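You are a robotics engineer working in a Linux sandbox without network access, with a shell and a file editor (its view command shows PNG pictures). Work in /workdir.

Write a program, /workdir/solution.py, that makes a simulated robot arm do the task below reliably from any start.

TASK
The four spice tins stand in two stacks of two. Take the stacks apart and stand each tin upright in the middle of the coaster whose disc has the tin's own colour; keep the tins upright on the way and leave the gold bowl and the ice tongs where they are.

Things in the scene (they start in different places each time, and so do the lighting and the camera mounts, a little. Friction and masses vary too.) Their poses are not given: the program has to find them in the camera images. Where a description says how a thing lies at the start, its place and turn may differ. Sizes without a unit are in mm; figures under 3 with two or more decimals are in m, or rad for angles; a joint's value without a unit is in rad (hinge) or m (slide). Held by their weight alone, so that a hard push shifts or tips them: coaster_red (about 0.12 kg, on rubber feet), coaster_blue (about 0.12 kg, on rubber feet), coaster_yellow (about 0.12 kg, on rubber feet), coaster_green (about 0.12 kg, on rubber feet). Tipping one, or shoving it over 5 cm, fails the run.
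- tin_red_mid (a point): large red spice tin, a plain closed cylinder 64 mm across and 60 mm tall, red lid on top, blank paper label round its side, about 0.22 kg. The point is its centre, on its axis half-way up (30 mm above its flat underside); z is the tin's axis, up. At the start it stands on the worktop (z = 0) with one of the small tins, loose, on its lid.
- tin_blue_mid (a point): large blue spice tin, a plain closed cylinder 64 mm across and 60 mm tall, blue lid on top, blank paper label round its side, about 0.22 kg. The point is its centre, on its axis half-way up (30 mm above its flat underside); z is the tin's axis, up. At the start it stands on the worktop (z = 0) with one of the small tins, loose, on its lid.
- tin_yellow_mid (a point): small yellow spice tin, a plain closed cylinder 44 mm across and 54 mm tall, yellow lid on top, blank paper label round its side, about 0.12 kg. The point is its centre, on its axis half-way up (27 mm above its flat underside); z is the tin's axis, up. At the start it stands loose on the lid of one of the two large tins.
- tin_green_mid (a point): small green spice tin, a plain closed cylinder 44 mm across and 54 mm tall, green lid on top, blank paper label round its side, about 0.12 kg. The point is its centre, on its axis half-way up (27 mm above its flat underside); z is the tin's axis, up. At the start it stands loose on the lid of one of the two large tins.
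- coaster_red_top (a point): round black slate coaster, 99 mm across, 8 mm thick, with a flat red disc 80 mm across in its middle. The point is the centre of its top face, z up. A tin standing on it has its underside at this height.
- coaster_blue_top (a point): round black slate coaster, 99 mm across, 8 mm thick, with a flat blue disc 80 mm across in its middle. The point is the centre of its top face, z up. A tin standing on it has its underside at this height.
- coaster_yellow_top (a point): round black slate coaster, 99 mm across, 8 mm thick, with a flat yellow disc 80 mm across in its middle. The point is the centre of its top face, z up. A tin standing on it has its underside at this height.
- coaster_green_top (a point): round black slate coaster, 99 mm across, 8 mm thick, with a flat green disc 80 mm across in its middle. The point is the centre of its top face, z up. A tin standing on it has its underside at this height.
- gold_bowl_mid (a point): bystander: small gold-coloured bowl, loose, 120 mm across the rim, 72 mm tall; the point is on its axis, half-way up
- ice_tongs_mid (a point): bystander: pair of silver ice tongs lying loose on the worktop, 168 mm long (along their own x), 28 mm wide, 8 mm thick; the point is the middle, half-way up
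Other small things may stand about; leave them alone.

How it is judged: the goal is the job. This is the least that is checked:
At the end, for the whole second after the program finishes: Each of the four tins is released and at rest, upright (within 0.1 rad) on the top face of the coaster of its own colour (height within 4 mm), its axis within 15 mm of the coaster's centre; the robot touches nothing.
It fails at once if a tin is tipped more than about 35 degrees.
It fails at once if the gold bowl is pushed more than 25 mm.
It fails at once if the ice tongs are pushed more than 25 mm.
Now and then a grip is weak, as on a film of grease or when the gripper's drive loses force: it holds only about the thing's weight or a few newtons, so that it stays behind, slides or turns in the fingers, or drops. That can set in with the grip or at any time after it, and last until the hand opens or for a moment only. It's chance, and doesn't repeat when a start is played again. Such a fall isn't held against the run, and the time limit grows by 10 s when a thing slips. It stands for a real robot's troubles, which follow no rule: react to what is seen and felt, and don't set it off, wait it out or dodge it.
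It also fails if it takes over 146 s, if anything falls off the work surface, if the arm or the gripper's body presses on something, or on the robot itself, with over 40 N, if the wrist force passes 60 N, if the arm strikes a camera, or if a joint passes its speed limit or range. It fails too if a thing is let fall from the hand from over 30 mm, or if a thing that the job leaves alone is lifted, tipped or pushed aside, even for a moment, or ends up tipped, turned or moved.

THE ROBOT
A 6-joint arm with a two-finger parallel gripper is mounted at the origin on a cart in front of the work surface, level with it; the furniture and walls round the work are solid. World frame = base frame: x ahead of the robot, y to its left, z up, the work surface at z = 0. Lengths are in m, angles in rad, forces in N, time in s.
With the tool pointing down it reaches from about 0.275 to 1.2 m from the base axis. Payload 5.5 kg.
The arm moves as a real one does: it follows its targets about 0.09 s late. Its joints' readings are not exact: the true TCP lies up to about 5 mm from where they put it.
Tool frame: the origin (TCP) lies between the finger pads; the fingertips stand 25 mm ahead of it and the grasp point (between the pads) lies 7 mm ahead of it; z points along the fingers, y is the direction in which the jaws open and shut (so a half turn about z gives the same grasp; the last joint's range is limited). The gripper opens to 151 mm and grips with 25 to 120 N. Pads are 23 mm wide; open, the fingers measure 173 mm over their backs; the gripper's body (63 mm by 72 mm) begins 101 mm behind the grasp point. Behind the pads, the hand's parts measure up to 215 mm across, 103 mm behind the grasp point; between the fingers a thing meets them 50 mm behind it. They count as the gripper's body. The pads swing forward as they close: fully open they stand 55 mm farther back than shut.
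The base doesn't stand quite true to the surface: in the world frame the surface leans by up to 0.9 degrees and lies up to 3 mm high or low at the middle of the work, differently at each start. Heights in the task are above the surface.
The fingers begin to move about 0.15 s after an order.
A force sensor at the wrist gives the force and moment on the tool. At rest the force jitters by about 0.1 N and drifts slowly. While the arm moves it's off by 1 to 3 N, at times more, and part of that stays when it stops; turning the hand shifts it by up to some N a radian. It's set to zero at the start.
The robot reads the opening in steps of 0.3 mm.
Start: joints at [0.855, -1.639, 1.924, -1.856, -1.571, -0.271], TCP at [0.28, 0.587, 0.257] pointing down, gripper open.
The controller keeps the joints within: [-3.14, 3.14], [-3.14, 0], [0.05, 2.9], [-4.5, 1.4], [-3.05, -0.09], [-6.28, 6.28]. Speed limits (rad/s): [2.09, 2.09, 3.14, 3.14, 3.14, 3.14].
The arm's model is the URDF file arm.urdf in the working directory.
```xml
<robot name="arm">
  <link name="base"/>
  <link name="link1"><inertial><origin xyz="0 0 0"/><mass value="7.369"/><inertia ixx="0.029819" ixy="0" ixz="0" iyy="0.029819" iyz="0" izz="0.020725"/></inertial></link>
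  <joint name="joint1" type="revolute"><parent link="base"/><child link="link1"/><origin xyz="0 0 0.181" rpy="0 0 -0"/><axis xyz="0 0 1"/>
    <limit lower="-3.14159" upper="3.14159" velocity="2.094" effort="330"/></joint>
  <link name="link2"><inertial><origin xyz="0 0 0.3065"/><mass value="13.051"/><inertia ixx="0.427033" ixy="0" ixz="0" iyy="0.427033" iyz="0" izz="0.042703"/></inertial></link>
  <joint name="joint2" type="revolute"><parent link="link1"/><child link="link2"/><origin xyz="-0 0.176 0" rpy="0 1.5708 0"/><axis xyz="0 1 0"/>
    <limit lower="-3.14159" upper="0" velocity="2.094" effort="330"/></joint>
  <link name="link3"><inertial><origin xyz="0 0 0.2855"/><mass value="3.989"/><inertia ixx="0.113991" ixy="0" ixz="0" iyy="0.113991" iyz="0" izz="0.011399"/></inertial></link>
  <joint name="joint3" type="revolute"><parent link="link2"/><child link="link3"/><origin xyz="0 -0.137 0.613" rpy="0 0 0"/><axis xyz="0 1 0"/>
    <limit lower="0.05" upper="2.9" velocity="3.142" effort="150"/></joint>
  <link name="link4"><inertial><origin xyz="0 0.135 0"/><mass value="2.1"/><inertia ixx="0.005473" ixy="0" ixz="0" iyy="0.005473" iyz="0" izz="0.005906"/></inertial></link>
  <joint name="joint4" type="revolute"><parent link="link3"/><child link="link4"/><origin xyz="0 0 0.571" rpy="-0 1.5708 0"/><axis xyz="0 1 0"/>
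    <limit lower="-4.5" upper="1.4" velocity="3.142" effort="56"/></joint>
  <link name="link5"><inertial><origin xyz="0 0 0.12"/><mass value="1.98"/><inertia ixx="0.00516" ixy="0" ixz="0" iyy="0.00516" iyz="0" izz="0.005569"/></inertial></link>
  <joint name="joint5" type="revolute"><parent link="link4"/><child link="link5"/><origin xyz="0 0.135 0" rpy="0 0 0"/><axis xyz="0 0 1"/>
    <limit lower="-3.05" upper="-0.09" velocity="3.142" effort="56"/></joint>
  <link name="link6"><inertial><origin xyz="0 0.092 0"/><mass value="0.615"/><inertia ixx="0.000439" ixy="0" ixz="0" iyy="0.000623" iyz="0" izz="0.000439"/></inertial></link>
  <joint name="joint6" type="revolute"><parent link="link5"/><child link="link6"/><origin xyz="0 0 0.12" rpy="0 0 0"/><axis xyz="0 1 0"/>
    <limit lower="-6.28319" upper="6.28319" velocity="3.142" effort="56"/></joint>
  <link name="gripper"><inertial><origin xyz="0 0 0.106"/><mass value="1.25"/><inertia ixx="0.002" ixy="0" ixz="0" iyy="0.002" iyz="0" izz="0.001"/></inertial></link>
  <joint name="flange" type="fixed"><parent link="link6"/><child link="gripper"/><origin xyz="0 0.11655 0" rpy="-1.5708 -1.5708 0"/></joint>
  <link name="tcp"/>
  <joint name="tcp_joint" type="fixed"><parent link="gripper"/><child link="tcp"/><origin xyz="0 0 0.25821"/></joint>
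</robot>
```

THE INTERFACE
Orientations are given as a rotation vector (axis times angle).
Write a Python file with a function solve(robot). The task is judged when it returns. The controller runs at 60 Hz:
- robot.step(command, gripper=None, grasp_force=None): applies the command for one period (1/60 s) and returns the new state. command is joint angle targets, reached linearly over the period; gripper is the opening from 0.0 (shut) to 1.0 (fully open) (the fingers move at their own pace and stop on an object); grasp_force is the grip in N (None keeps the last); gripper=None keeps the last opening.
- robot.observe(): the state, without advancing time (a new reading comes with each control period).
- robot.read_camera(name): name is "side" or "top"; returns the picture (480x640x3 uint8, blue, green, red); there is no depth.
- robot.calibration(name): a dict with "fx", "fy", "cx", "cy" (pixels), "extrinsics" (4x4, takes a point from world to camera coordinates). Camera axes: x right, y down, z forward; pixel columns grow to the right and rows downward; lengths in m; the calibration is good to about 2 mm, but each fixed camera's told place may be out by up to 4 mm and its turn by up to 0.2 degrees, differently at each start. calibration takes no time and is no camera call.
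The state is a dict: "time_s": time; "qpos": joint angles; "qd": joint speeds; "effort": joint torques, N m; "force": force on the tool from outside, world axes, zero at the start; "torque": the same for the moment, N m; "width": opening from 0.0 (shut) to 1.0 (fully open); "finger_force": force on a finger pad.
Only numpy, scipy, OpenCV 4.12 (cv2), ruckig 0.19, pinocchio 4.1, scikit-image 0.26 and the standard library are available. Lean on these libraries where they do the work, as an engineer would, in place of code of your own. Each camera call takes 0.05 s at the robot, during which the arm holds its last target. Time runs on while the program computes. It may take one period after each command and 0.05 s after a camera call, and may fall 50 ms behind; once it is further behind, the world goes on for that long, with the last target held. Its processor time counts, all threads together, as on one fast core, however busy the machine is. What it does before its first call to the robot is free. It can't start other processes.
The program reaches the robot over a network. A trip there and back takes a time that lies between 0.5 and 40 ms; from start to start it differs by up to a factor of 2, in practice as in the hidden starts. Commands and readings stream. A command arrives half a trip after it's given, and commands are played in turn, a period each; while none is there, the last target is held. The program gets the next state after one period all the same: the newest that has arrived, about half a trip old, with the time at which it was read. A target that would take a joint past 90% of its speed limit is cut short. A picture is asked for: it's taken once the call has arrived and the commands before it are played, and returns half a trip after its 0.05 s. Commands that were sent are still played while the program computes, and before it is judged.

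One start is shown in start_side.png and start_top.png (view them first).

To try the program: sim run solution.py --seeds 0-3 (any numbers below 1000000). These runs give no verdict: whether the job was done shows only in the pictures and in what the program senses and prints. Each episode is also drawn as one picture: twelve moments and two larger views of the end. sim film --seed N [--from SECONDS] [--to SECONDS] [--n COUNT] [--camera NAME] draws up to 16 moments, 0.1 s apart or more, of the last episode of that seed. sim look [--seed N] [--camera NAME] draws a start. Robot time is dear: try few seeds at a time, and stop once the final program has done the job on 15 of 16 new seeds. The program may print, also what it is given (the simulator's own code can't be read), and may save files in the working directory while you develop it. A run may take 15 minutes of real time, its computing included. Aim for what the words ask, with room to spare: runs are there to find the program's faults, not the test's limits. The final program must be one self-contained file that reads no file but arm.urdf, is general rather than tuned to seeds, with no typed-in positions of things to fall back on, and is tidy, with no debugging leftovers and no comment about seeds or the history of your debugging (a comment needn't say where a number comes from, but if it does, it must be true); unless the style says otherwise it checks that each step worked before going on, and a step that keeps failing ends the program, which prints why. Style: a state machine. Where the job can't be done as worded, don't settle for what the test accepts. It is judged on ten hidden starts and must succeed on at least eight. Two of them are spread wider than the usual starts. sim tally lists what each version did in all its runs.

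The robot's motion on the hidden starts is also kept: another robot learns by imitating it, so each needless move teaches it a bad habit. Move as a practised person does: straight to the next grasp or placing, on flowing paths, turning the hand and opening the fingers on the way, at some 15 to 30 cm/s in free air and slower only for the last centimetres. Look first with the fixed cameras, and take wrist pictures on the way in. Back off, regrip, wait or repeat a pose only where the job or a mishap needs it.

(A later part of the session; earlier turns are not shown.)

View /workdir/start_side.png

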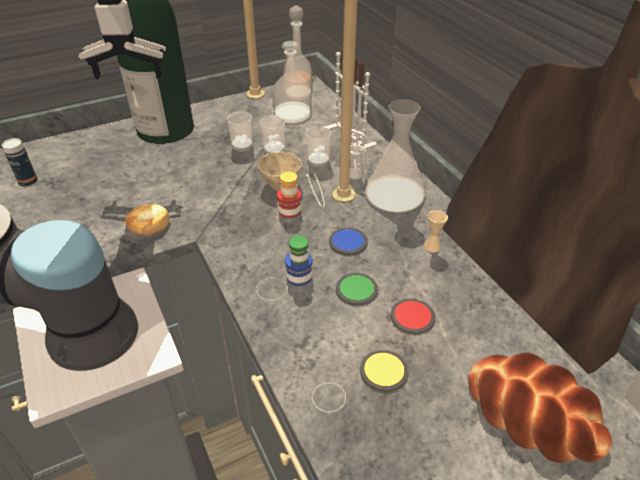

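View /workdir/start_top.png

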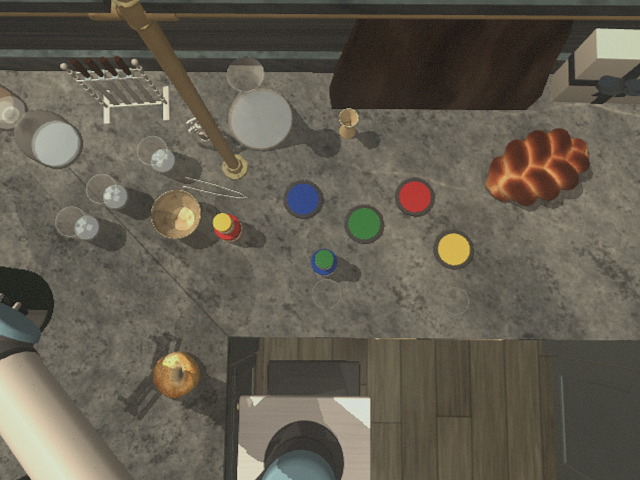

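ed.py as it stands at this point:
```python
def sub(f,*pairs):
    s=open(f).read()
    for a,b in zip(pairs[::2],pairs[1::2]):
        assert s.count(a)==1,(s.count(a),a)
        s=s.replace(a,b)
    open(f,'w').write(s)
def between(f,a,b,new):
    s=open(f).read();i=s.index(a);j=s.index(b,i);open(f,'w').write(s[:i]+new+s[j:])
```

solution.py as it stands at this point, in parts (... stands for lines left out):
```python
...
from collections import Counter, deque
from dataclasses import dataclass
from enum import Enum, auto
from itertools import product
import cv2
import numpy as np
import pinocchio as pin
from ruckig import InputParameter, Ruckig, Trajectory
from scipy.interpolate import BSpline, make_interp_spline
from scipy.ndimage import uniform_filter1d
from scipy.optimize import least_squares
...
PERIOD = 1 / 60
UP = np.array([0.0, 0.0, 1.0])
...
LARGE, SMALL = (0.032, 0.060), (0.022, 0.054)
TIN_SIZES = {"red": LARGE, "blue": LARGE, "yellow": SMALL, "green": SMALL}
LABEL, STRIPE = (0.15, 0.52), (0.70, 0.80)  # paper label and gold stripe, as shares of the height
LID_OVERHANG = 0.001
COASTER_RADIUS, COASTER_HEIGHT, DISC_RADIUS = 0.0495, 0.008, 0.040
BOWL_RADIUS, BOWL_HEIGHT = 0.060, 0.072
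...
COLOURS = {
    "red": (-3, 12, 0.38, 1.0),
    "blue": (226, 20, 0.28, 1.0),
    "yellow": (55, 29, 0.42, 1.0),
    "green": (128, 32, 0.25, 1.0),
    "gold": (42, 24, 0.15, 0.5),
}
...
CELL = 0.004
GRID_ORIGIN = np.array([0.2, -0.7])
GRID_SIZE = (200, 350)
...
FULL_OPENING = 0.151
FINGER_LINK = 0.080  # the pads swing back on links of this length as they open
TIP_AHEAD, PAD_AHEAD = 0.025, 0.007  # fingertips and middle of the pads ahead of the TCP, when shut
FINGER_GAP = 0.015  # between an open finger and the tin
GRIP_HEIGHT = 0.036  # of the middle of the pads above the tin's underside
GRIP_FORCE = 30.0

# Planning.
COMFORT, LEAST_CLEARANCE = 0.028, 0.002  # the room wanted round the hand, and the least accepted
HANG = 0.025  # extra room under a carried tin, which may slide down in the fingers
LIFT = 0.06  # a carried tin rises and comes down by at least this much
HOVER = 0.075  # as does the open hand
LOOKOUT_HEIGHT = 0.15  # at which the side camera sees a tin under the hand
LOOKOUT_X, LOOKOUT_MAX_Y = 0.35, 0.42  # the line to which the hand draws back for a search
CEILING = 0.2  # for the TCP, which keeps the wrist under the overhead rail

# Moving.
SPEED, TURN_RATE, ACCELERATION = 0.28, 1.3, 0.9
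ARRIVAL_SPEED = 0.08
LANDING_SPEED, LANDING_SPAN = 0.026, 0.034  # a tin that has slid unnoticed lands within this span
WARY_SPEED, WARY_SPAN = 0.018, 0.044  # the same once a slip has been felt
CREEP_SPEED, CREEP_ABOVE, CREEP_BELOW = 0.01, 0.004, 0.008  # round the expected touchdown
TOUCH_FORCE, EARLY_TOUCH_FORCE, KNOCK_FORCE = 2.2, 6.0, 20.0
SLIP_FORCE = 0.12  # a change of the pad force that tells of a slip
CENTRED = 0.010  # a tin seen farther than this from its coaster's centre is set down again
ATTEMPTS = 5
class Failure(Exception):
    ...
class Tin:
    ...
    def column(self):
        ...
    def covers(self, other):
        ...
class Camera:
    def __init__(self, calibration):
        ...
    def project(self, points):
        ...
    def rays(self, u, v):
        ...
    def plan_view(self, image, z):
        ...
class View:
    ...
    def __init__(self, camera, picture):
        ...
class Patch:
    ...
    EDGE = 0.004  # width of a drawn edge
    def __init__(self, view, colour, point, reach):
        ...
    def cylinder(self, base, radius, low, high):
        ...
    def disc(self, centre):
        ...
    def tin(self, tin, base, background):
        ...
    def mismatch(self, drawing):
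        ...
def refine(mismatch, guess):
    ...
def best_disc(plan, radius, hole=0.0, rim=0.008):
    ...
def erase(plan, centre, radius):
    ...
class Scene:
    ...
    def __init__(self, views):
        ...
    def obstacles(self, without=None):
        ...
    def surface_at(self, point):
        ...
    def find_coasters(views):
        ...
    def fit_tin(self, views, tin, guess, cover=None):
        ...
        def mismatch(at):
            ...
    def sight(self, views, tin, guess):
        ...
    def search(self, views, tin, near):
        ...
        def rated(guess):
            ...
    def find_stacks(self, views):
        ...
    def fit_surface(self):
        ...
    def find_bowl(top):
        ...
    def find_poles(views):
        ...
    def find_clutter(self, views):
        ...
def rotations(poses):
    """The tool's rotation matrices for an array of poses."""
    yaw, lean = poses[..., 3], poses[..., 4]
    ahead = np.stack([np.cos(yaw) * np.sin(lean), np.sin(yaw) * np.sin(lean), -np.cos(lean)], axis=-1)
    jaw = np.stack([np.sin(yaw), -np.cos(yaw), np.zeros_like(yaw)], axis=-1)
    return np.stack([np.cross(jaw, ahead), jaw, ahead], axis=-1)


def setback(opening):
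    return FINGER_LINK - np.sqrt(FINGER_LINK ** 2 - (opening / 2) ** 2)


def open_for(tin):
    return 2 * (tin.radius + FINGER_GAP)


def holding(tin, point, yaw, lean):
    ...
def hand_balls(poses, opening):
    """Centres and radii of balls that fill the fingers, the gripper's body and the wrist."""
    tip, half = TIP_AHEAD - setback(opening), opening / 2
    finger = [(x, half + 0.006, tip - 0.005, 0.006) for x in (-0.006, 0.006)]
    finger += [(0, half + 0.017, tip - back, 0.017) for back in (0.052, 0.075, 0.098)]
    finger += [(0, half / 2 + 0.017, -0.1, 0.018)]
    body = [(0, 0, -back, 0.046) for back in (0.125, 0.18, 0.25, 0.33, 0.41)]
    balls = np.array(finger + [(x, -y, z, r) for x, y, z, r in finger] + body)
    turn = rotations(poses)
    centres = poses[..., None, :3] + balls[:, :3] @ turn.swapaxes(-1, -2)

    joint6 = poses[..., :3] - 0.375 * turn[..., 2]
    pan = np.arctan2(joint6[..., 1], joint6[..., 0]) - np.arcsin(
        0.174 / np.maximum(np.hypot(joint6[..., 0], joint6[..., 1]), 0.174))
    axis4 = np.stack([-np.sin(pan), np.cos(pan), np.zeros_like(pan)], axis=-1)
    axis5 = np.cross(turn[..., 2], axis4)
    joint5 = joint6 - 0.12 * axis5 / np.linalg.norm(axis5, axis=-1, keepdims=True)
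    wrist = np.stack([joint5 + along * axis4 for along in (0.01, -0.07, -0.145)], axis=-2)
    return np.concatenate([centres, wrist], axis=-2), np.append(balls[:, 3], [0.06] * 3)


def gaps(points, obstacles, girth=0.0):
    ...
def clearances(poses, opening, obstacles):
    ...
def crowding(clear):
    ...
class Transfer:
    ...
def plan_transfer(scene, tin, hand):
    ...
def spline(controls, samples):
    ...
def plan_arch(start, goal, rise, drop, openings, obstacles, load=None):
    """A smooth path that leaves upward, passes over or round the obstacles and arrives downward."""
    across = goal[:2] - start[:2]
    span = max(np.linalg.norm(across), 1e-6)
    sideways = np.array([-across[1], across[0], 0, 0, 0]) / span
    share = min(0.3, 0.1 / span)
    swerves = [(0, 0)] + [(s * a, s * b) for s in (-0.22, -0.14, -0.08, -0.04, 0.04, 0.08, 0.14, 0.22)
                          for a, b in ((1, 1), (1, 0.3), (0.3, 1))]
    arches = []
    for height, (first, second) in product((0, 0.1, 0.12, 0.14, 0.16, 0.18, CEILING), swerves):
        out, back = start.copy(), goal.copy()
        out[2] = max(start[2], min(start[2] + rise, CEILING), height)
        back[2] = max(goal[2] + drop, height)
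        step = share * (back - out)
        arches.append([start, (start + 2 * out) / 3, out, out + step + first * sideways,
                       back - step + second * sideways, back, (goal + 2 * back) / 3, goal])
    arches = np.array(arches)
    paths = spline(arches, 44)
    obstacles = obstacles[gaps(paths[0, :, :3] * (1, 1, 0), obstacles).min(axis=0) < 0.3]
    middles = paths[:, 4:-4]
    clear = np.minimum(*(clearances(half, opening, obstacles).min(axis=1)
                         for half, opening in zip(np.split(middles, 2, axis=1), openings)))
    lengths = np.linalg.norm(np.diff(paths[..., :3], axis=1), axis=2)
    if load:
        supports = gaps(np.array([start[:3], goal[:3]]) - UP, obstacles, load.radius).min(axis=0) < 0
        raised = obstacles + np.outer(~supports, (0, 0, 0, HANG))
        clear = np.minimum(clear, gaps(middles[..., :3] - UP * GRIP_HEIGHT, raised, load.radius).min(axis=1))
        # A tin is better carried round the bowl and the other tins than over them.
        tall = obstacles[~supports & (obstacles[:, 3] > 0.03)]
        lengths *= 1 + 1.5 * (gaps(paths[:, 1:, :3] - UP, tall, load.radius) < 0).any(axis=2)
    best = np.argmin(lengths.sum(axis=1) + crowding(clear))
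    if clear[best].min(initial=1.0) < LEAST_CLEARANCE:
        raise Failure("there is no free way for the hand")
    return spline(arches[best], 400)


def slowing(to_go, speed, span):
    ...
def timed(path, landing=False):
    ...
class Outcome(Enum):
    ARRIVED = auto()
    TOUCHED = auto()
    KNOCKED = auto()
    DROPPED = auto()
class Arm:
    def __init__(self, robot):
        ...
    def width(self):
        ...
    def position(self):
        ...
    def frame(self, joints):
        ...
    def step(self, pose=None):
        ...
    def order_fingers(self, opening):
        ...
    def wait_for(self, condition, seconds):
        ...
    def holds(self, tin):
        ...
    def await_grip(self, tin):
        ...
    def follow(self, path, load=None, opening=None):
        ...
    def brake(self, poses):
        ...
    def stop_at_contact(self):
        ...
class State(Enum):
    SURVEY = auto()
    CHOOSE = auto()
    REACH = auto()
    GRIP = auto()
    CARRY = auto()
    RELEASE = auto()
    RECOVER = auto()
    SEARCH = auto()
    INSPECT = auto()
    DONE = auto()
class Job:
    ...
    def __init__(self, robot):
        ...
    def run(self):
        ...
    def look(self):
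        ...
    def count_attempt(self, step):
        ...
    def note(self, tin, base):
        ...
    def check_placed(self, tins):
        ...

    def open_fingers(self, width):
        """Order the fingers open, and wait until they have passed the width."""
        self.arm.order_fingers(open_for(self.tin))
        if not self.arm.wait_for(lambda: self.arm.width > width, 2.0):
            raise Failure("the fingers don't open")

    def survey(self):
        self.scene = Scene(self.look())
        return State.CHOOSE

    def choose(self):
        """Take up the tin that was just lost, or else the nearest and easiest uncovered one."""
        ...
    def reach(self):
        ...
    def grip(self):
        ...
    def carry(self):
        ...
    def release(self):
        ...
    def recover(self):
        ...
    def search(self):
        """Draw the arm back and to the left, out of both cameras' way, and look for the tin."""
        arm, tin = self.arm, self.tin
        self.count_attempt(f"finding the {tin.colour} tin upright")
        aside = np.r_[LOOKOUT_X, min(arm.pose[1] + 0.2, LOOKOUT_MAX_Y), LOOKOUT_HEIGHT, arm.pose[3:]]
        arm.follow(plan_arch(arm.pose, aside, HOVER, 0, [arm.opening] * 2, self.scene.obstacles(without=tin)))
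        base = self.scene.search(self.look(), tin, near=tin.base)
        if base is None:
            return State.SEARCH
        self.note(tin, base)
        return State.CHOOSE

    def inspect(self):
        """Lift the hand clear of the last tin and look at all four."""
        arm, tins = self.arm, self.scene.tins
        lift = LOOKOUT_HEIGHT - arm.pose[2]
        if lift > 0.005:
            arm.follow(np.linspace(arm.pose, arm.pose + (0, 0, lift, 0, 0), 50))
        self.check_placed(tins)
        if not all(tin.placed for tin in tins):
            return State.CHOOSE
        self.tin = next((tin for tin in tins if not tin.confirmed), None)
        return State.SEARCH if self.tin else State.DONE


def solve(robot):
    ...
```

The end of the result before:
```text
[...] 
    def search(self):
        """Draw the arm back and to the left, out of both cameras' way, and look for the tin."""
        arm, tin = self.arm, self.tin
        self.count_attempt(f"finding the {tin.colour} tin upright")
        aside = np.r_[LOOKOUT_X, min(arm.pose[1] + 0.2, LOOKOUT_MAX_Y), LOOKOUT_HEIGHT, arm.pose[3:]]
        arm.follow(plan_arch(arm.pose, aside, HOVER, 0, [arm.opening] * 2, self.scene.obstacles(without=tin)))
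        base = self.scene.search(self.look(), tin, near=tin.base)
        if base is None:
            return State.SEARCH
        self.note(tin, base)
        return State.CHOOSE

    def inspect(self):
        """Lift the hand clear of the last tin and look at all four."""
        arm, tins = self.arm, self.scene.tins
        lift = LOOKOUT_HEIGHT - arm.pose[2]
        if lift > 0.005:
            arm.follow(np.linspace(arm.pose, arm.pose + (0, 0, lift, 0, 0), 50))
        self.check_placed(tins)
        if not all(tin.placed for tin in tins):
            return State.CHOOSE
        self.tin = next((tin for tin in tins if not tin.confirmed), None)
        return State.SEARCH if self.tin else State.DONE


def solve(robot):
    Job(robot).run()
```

```bash
cd /workdir; python3 - <<'E'
from ed import *
f='solution.py'
sub(f,"""    best = np.argmin(lengths.sum(axis=1) + crowding(clear))
""","""    too_near = paths[..., 0].min(axis=1) < min(start[0], goal[0], NEAREST_X) - 0.001
    best = np.argmin(np.where(too_near, np.inf, lengths.sum(axis=1) + crowding(clear)))
""",
"LOOKOUT_X, LOOKOUT_MAX_Y = 0.35, 0.42  # the line to which the hand draws back for a search","LOOKOUT_MAX_Y = 0.42  # the hand goes no farther left for a search\nNEAREST_X = 0.35  # nor does it swerve or draw back nearer to the robot",
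"np.r_[LOOKOUT_X,","np.r_[NEAREST_X,",
"    def survey(self):",'''    def withdraw(self, path):
        if self.arm.follow(path) is not Outcome.ARRIVED:
            raise Failure("the hand met something as it withdrew")

    def survey(self):''',
"        arm.follow(plan_arch(","        self.withdraw(plan_arch(","            arm.follow(np.linspace(","            self.withdraw(np.linspace(",
"    joint6 = poses","    # The wrist's housings follow from the arm's link offsets.\n    joint6 = poses",
"def setback(opening):\n",'def setback(opening):\n    """How much farther back the pads stand at this opening than when shut."""\n')
E
OPENBLAS_NUM_THREADS=1 python3 twide.py; sim run solution.py --seeds 200-207 | tee f1.txt
```

```text
[[ 9.3951 15.0566 15.1473 15.1775 15.223  15.2801 15.3045]
 [ 0.      0.      0.      0.      0.      6.     12.    ]]
seed 200: ran (31.51 s, 0.12 s of it while the program computed)
  peaks (forces smoothed over 0.04 s; joint_speed as a share of its limit): {'wrist_N': 15.26, 'joint_speed': 0.35}
  printed:
    The yellow tin stands 2.7 mm from its coaster's centre.
    The green tin has moved in the fingers; it will be lowered warily.
    The green tin stands 0.7 mm from its coaster's centre.
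    The blue tin stands 0.5 mm from its coaster's centre.
    The red tin stands 1.0 mm from its coaster's centre.
    The blue tin stands 0.6 mm from its coaster's centre.
    The yellow tin stands 2.4 mm from its coaster's centre.
    Done: all four tins stand on their coasters.
seed 201: ran (32.68 s, 0.12 s of it while the program computed)
  peaks (forces smoothed over 0.04 s; joint_speed as a share of its limit): {'wrist_N': 17.85, 'joint_speed': 0.31}
  printed:
    The yellow tin has moved in the fingers; it will be lowered warily.
    The yellow tin stands 3.4 mm from its coaster's centre.
    The green tin stands 1.5 mm from its coaster's centre.
    The blue tin stands 2.6 mm from its coaster's centre.
    The red tin stands 2.3 mm from its coaster's centre.
    The blue tin stands 2.7 mm from its coaster's centre.
    The yellow tin stands 3.4 mm from its coaster's centre.
    The green tin stands 1.5 mm from its coaster's centre.
    Done: all four tins stand on their coasters.
seed 202: ran (28.88 s, 0.13 s of it while the program computed)
  peaks (forces smoothed over 0.04 s; joint_speed as a share of its limit): {'wrist_N': 12.54, 'joint_speed': 0.3}
  printed:
    The green tin stands 0.8 mm from its coaster's centre.
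    The yellow tin stands 0.6 mm from its coaster's centre.
    The blue tin stands 0.5 mm from its coaster's centre.
    The red tin stands 0.9 mm from its coaster's centre.
    The blue tin stands 1.0 mm from its coaster's centre.
    The yellow tin stands 0.7 mm from its coaster's centre.
    The green tin stands 0.7 mm from its coaster's centre.
    Done: all four tins stand on their coasters.
seed 203: ran (29.59 s, 0.15 s of it while the program computed)
  peaks (forces smoothed over 0.04 s; joint_speed as a share of its limit): {'wrist_N': 18.27, 'joint_speed': 0.28}
  printed:
    The yellow tin stands 2.2 mm from its coaster's centre.
    The green tin has moved in the fingers; it will be lowered warily.
    The green tin stands 1.1 mm from its coaster's centre.
    The blue tin stands 1.1 mm from its coaster's centre.
    The red tin stands 1.0 mm from its coaster's centre.
    The blue tin stands 1.1 mm from its coaster's centre.
    The yellow tin stands 2.2 mm from its coaster's centre.
    The green tin stands 1.0 mm from its coaster's centre.
    Done: all four tins stand on their coasters.
seed 204: ran (31.97 s, 0.13 s of it while the program computed)
  peaks (forces smoothed over 0.04 s; joint_speed as a share of its limit): {'wrist_N': 14.55, 'joint_speed': 0.3}
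  printed:
    The yellow tin has moved in the fingers; it will be lowered warily.
    The yellow tin stands 1.1 mm from its coaster's centre.
    The green tin stands 1.4 mm from its coaster's centre.
    The blue tin stands 1.0 mm from its coaster's centre.
    The red tin stands 1.5 mm from its coaster's centre.
    The blue tin stands 0.9 mm from its coaster's centre.
    The yellow tin stands 1.1 mm from its coaster's centre.
    The green tin stands 1.4 mm from its coaster's centre.
    Done: all four tins stand on their coasters.
seed 205: ran (31.56 s, 0.13 s of it while the program computed)
  peaks (forces smoothed over 0.04 s; joint_speed as a share of its limit): {'wrist_N': 15.47, 'joint_speed': 0.41}
  printed:
    The yellow tin stands 2.6 mm from its coaster's centre.
    The green tin stands 0.5 mm from its coaster's centre.
    The blue tin stands 0.5 mm from its coaster's centre.
    The red tin has moved in the fingers; it will be lowered warily.
    The red tin stands 0.8 mm from its coaster's centre.
    The blue tin stands 0.5 mm from its coaster's centre.
    The yellow tin stands 2.6 mm from its coaster's centre.
    The green tin stands 0.5 mm from its coaster's centre.
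    Done: all four tins stand on their coasters.
seed 206: ran (29.84 s, 0.11 s of it while the program computed)
  peaks (forces smoothed over 0.04 s; joint_speed as a share of its limit): {'wrist_N': 16.44, 'joint_speed': 0.29}
  printed:
    The yellow tin has moved in the fingers; it will be lowered warily.
    The yellow tin stands 4.6 mm from its coaster's centre.
    The green tin stands 1.7 mm from its coaster's centre.
    The blue tin stands 1.7 mm from its coaster's centre.
    The red tin stands 2.6 mm from its coaster's centre.
    The blue tin stands 1.7 mm from its coaster's centre.
    The yellow tin stands 4.6 mm from its coaster's centre.
    The green tin stands 1.7 mm from its coaster's centre.
    Done: all four tins stand on their coasters.
seed 207: ran (30.67 s, 0.13 s of it while the program computed)
  peaks (forces smoothed over 0.04 s; joint_speed as a share of its limit): {'wrist_N': 15.81, 'joint_speed': 0.33}
  printed:
    The green tin has moved in the fingers; it will be lowered warily.
    The green tin stands 3.5 mm from its coaster's centre.
    The yellow tin stands 1.0 mm from its coaster's centre.
    The blue tin stands 0.3 mm from its coaster's centre.
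    The red tin stands 2.1 mm from its coaster's centre.
    The blue tin stands 0.5 mm from its coaster's centre.
    The yellow tin stands 1.0 mm from its coaster's centre.
    The green tin stands 3.5 mm from its coaster's centre.
    Done: all four tins stand on their coasters.
seed 200 drawn, picture: /workdir/pics/film_40_200.png
seed 201 drawn, picture: /workdir/pics/film_40_201.png
seed 202 drawn, picture: /workdir/pics/film_40_202.png
seed 203 drawn, picture: /workdir/pics/film_40_203.png
seed 204 drawn, picture: /workdir/pics/film_40_204.png
seed 205 drawn, picture: /workdir/pics/film_40_205.png
seed 206 drawn, picture: /workdir/pics/film_40_206.png
seed 207 drawn, picture: /workdir/pics/film_40_207.png
8 run
```

```bash
cd /workdir; sim run solution.py --seeds 208-215 | tee f2.txt; python3 -c "
import cv2,glob,numpy as np
I=[]
for s in range(200,216):
    a=cv2.imread(glob.glob(f'pics/film_*_{s}.png')[0]);I.append(cv2.putText(a[775:1095,720:1160].copy(),str(s),(5,310),0,.8,(255,255,255),2))
cv2.imwrite('a.png',np.vstack([np.hstack(I[i:i+4]) for i in (0,4,8,12)]))"; sim tally
```

View /workdir/a.png

```text
seed 208: ran (32.12 s, 0.14 s of it while the program computed)
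  peaks (forces smoothed over 0.04 s; joint_speed as a share of its limit): {'wrist_N': 18.89, 'joint_speed': 0.32}
  printed:
    The yellow tin stands 4.0 mm from its coaster's centre.
    The green tin stands 0.9 mm from its coaster's centre.
    The red tin stands 1.6 mm from its coaster's centre.
    The red tin stands 1.2 mm from its coaster's centre.
    The blue tin stands 2.7 mm from its coaster's centre.
    The yellow tin stands 3.8 mm from its coaster's centre.
    The green tin stands 1.0 mm from its coaster's centre.
    Done: all four tins stand on their coasters.
seed 209: ran (30.61 s, 0.15 s of it while the program computed)
  peaks (forces smoothed over 0.04 s; joint_speed as a share of its limit): {'wrist_N': 12.4, 'joint_speed': 0.32}
  printed:
    The green tin has moved in the fingers; it will be lowered warily.
    The green tin stands 0.7 mm from its coaster's centre.
    The yellow tin stands 0.8 mm from its coaster's centre.
    The blue tin stands 0.4 mm from its coaster's centre.
    The red tin stands 1.3 mm from its coaster's centre.
    The blue tin stands 0.4 mm from its coaster's centre.
    The yellow tin stands 0.8 mm from its coaster's centre.
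    The green tin stands 0.6 mm from its coaster's centre.
    Done: all four tins stand on their coasters.
seed 210: ran (32.52 s, 0.15 s of it while the program computed)
  peaks (forces smoothed over 0.04 s; joint_speed as a share of its limit): {'wrist_N': 14.34, 'joint_speed': 0.38}
  printed:
    The yellow tin stands 5.1 mm from its coaster's centre.
    The green tin stands 0.2 mm from its coaster's centre.
    The red tin stands 2.7 mm from its coaster's centre.
    The red tin stands 2.7 mm from its coaster's centre.
    The blue tin stands 1.4 mm from its coaster's centre.
    The yellow tin stands 5.1 mm from its coaster's centre.
    The green tin stands 0.3 mm from its coaster's centre.
    Done: all four tins stand on their coasters.
seed 211: ran (31.72 s, 0.21 s of it while the program computed)
  peaks (forces smoothed over 0.04 s; joint_speed as a share of its limit): {'wrist_N': 10.95, 'joint_speed': 0.39}
  printed:
    The yellow tin has moved in the fingers; it will be lowered warily.
    The yellow tin stands 4.6 mm from its coaster's centre.
    The green tin stands 0.8 mm from its coaster's centre.
    The red tin stands 3.2 mm from its coaster's centre.
    The red tin stands 3.2 mm from its coaster's centre.
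    The blue tin stands 1.2 mm from its coaster's centre.
    The yellow tin stands 4.6 mm from its coaster's centre.
    The green tin stands 0.8 mm from its coaster's centre.
    Done: all four tins stand on their coasters.
seed 212: ran (32.42 s, 0.14 s of it while the program computed)
  peaks (forces smoothed over 0.04 s; joint_speed as a share of its limit): {'wrist_N': 15.51, 'joint_speed': 0.35}
  printed:
    The green tin stands 0.4 mm from its coaster's centre.
    The yellow tin stands 0.8 mm from its coaster's centre.
    The red tin stands 0.8 mm from its coaster's centre.
    The red tin stands 0.5 mm from its coaster's centre.
    The blue tin stands 0.8 mm from its coaster's centre.
    The yellow tin stands 0.8 mm from its coaster's centre.
    The green tin stands 0.4 mm from its coaster's centre.
    Done: all four tins stand on their coasters.
seed 213: ran (32.97 s, 0.13 s of it while the program computed)
  peaks (forces smoothed over 0.04 s; joint_speed as a share of its limit): {'wrist_N': 14.77, 'joint_speed': 0.33}
  printed:
    The yellow tin has moved in the fingers; it will be lowered warily.
    The yellow tin stands 2.1 mm from its coaster's centre.
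    The green tin stands 1.6 mm from its coaster's centre.
    The red tin stands 2.0 mm from its coaster's centre.
    The blue tin has moved in the fingers; it will be lowered warily.
    The red tin stands 2.0 mm from its coaster's centre.
    The blue tin stands 1.5 mm from its coaster's centre.
    The yellow tin stands 2.1 mm from its coaster's centre.
    The green tin stands 1.7 mm from its coaster's centre.
    Done: all four tins stand on their coasters.
seed 214: ran (32.67 s, 0.2 s of it while the program computed)
  peaks (forces smoothed over 0.04 s; joint_speed as a share of its limit): {'wrist_N': 16.38, 'joint_speed': 0.34}
  printed:
    The yellow tin stands 4.5 mm from its coaster's centre.
    The green tin stands 0.3 mm from its coaster's centre.
    The blue tin stands 0.4 mm from its coaster's centre.
    The red tin stands 1.1 mm from its coaster's centre.
    The blue tin stands 0.7 mm from its coaster's centre.
    The yellow tin stands 4.5 mm from its coaster's centre.
    The green tin stands 0.4 mm from its coaster's centre.
    Done: all four tins stand on their coasters.
seed 215: ran (29.77 s, 0.16 s of it while the program computed)
  peaks (forces smoothed over 0.04 s; joint_speed as a share of its limit): {'wrist_N': 14.83, 'joint_speed': 0.3}
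  printed:
    The yellow tin stands 1.4 mm from its coaster's centre.
    The green tin stands 1.1 mm from its coaster's centre.
    The blue tin stands 0.3 mm from its coaster's centre.
    The red tin stands 1.0 mm from its coaster's centre.
    The blue tin stands 0.3 mm from its coaster's centre.
    The yellow tin stands 1.4 mm from its coaster's centre.
    The green tin stands 1.2 mm from its coaster's centre.
    Done: all four tins stand on their coasters.
seed 208 drawn, picture: /workdir/pics/film_48_208.png
seed 209 drawn, picture: /workdir/pics/film_48_209.png
seed 210 drawn, picture: /workdir/pics/film_48_210.png
seed 211 drawn, picture: /workdir/pics/film_48_211.png
seed 212 drawn, picture: /workdir/pics/film_48_212.png
seed 213 drawn, picture: /workdir/pics/film_48_213.png
seed 214 drawn, picture: /workdir/pics/film_48_214.png
seed 215 drawn, picture: /workdir/pics/film_48_215.png
8 run
version 1, capture.py: 10 runs, on seeds 0-9; peak wrist force 0 N, highest fall 0 mm, largest shift of a thing to be left alone 0 mm
version 2, probe.py: 1 runs, on seeds 0; peak wrist force 33 N, highest fall 0 mm, largest shift of a thing to be left alone 0 mm
version 3, dev.py: 2 runs, on seeds 0,53; peak wrist force 66 N, highest fall 0 mm, largest shift of a thing to be left alone 0 mm
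version 4, dev.py: 4 runs, on seeds 0-3; peak wrist force 16 N, highest fall 0 mm, largest shift of a thing to be left alone 0 mm
version 5, dev.py: 6 runs, on seeds 15,20,39,45,52-53; peak wrist force 62 N, highest fall 0 mm, largest shift of a thing to be left alone 0 mm
version 6, dev.py: 8 runs, on seeds 15,100-106; peak wrist force 27 N, highest fall 0 mm, largest shift of a thing to be left alone 0 mm
version 7, dev_drop.py: 1 runs, on seeds 0; peak wrist force 12 N, highest fall 16 mm, largest shift of a thing to be left alone 0 mm
version 8, solution.py as it stands: 16 runs, on seeds 200-215; peak wrist force 19 N, highest fall 0 mm, largest shift of a thing to be left alone 0 mm
```

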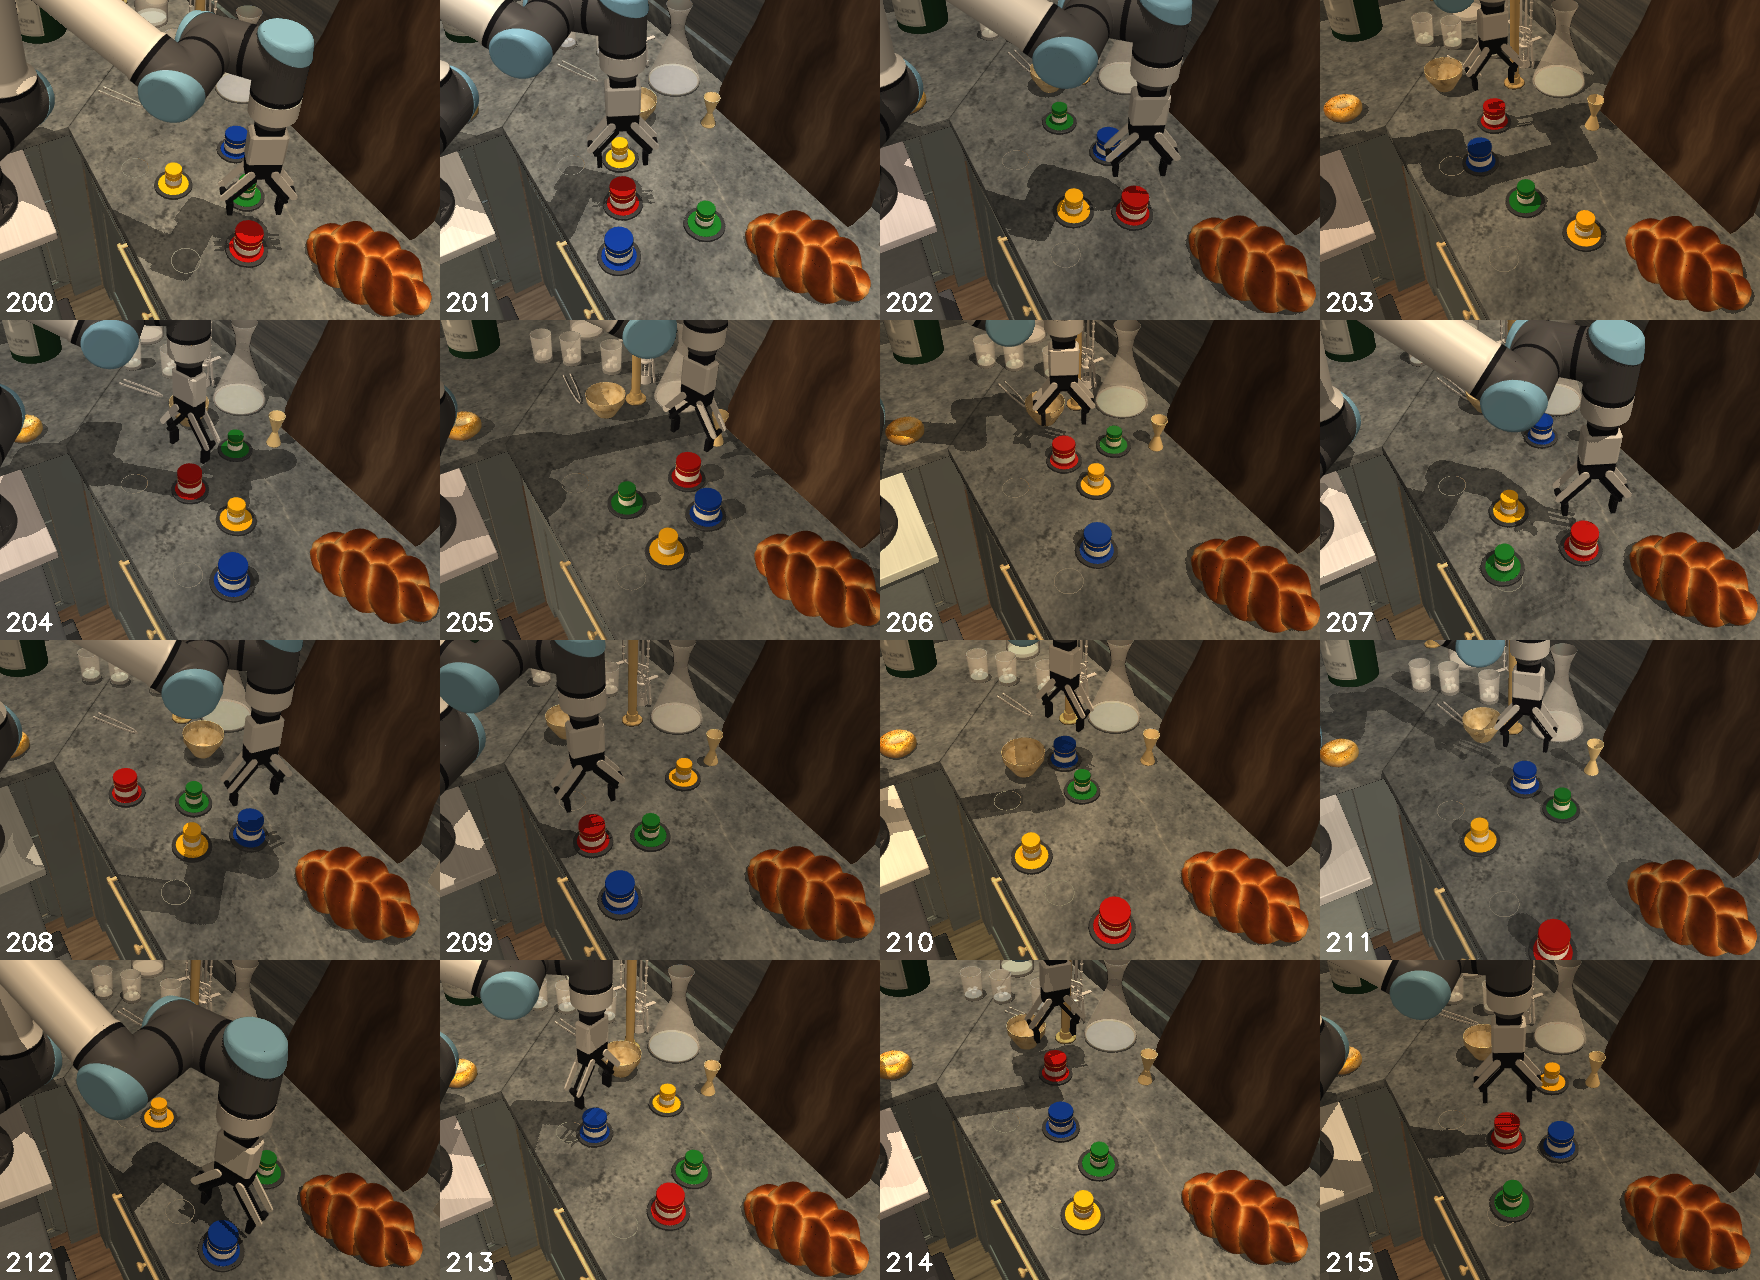

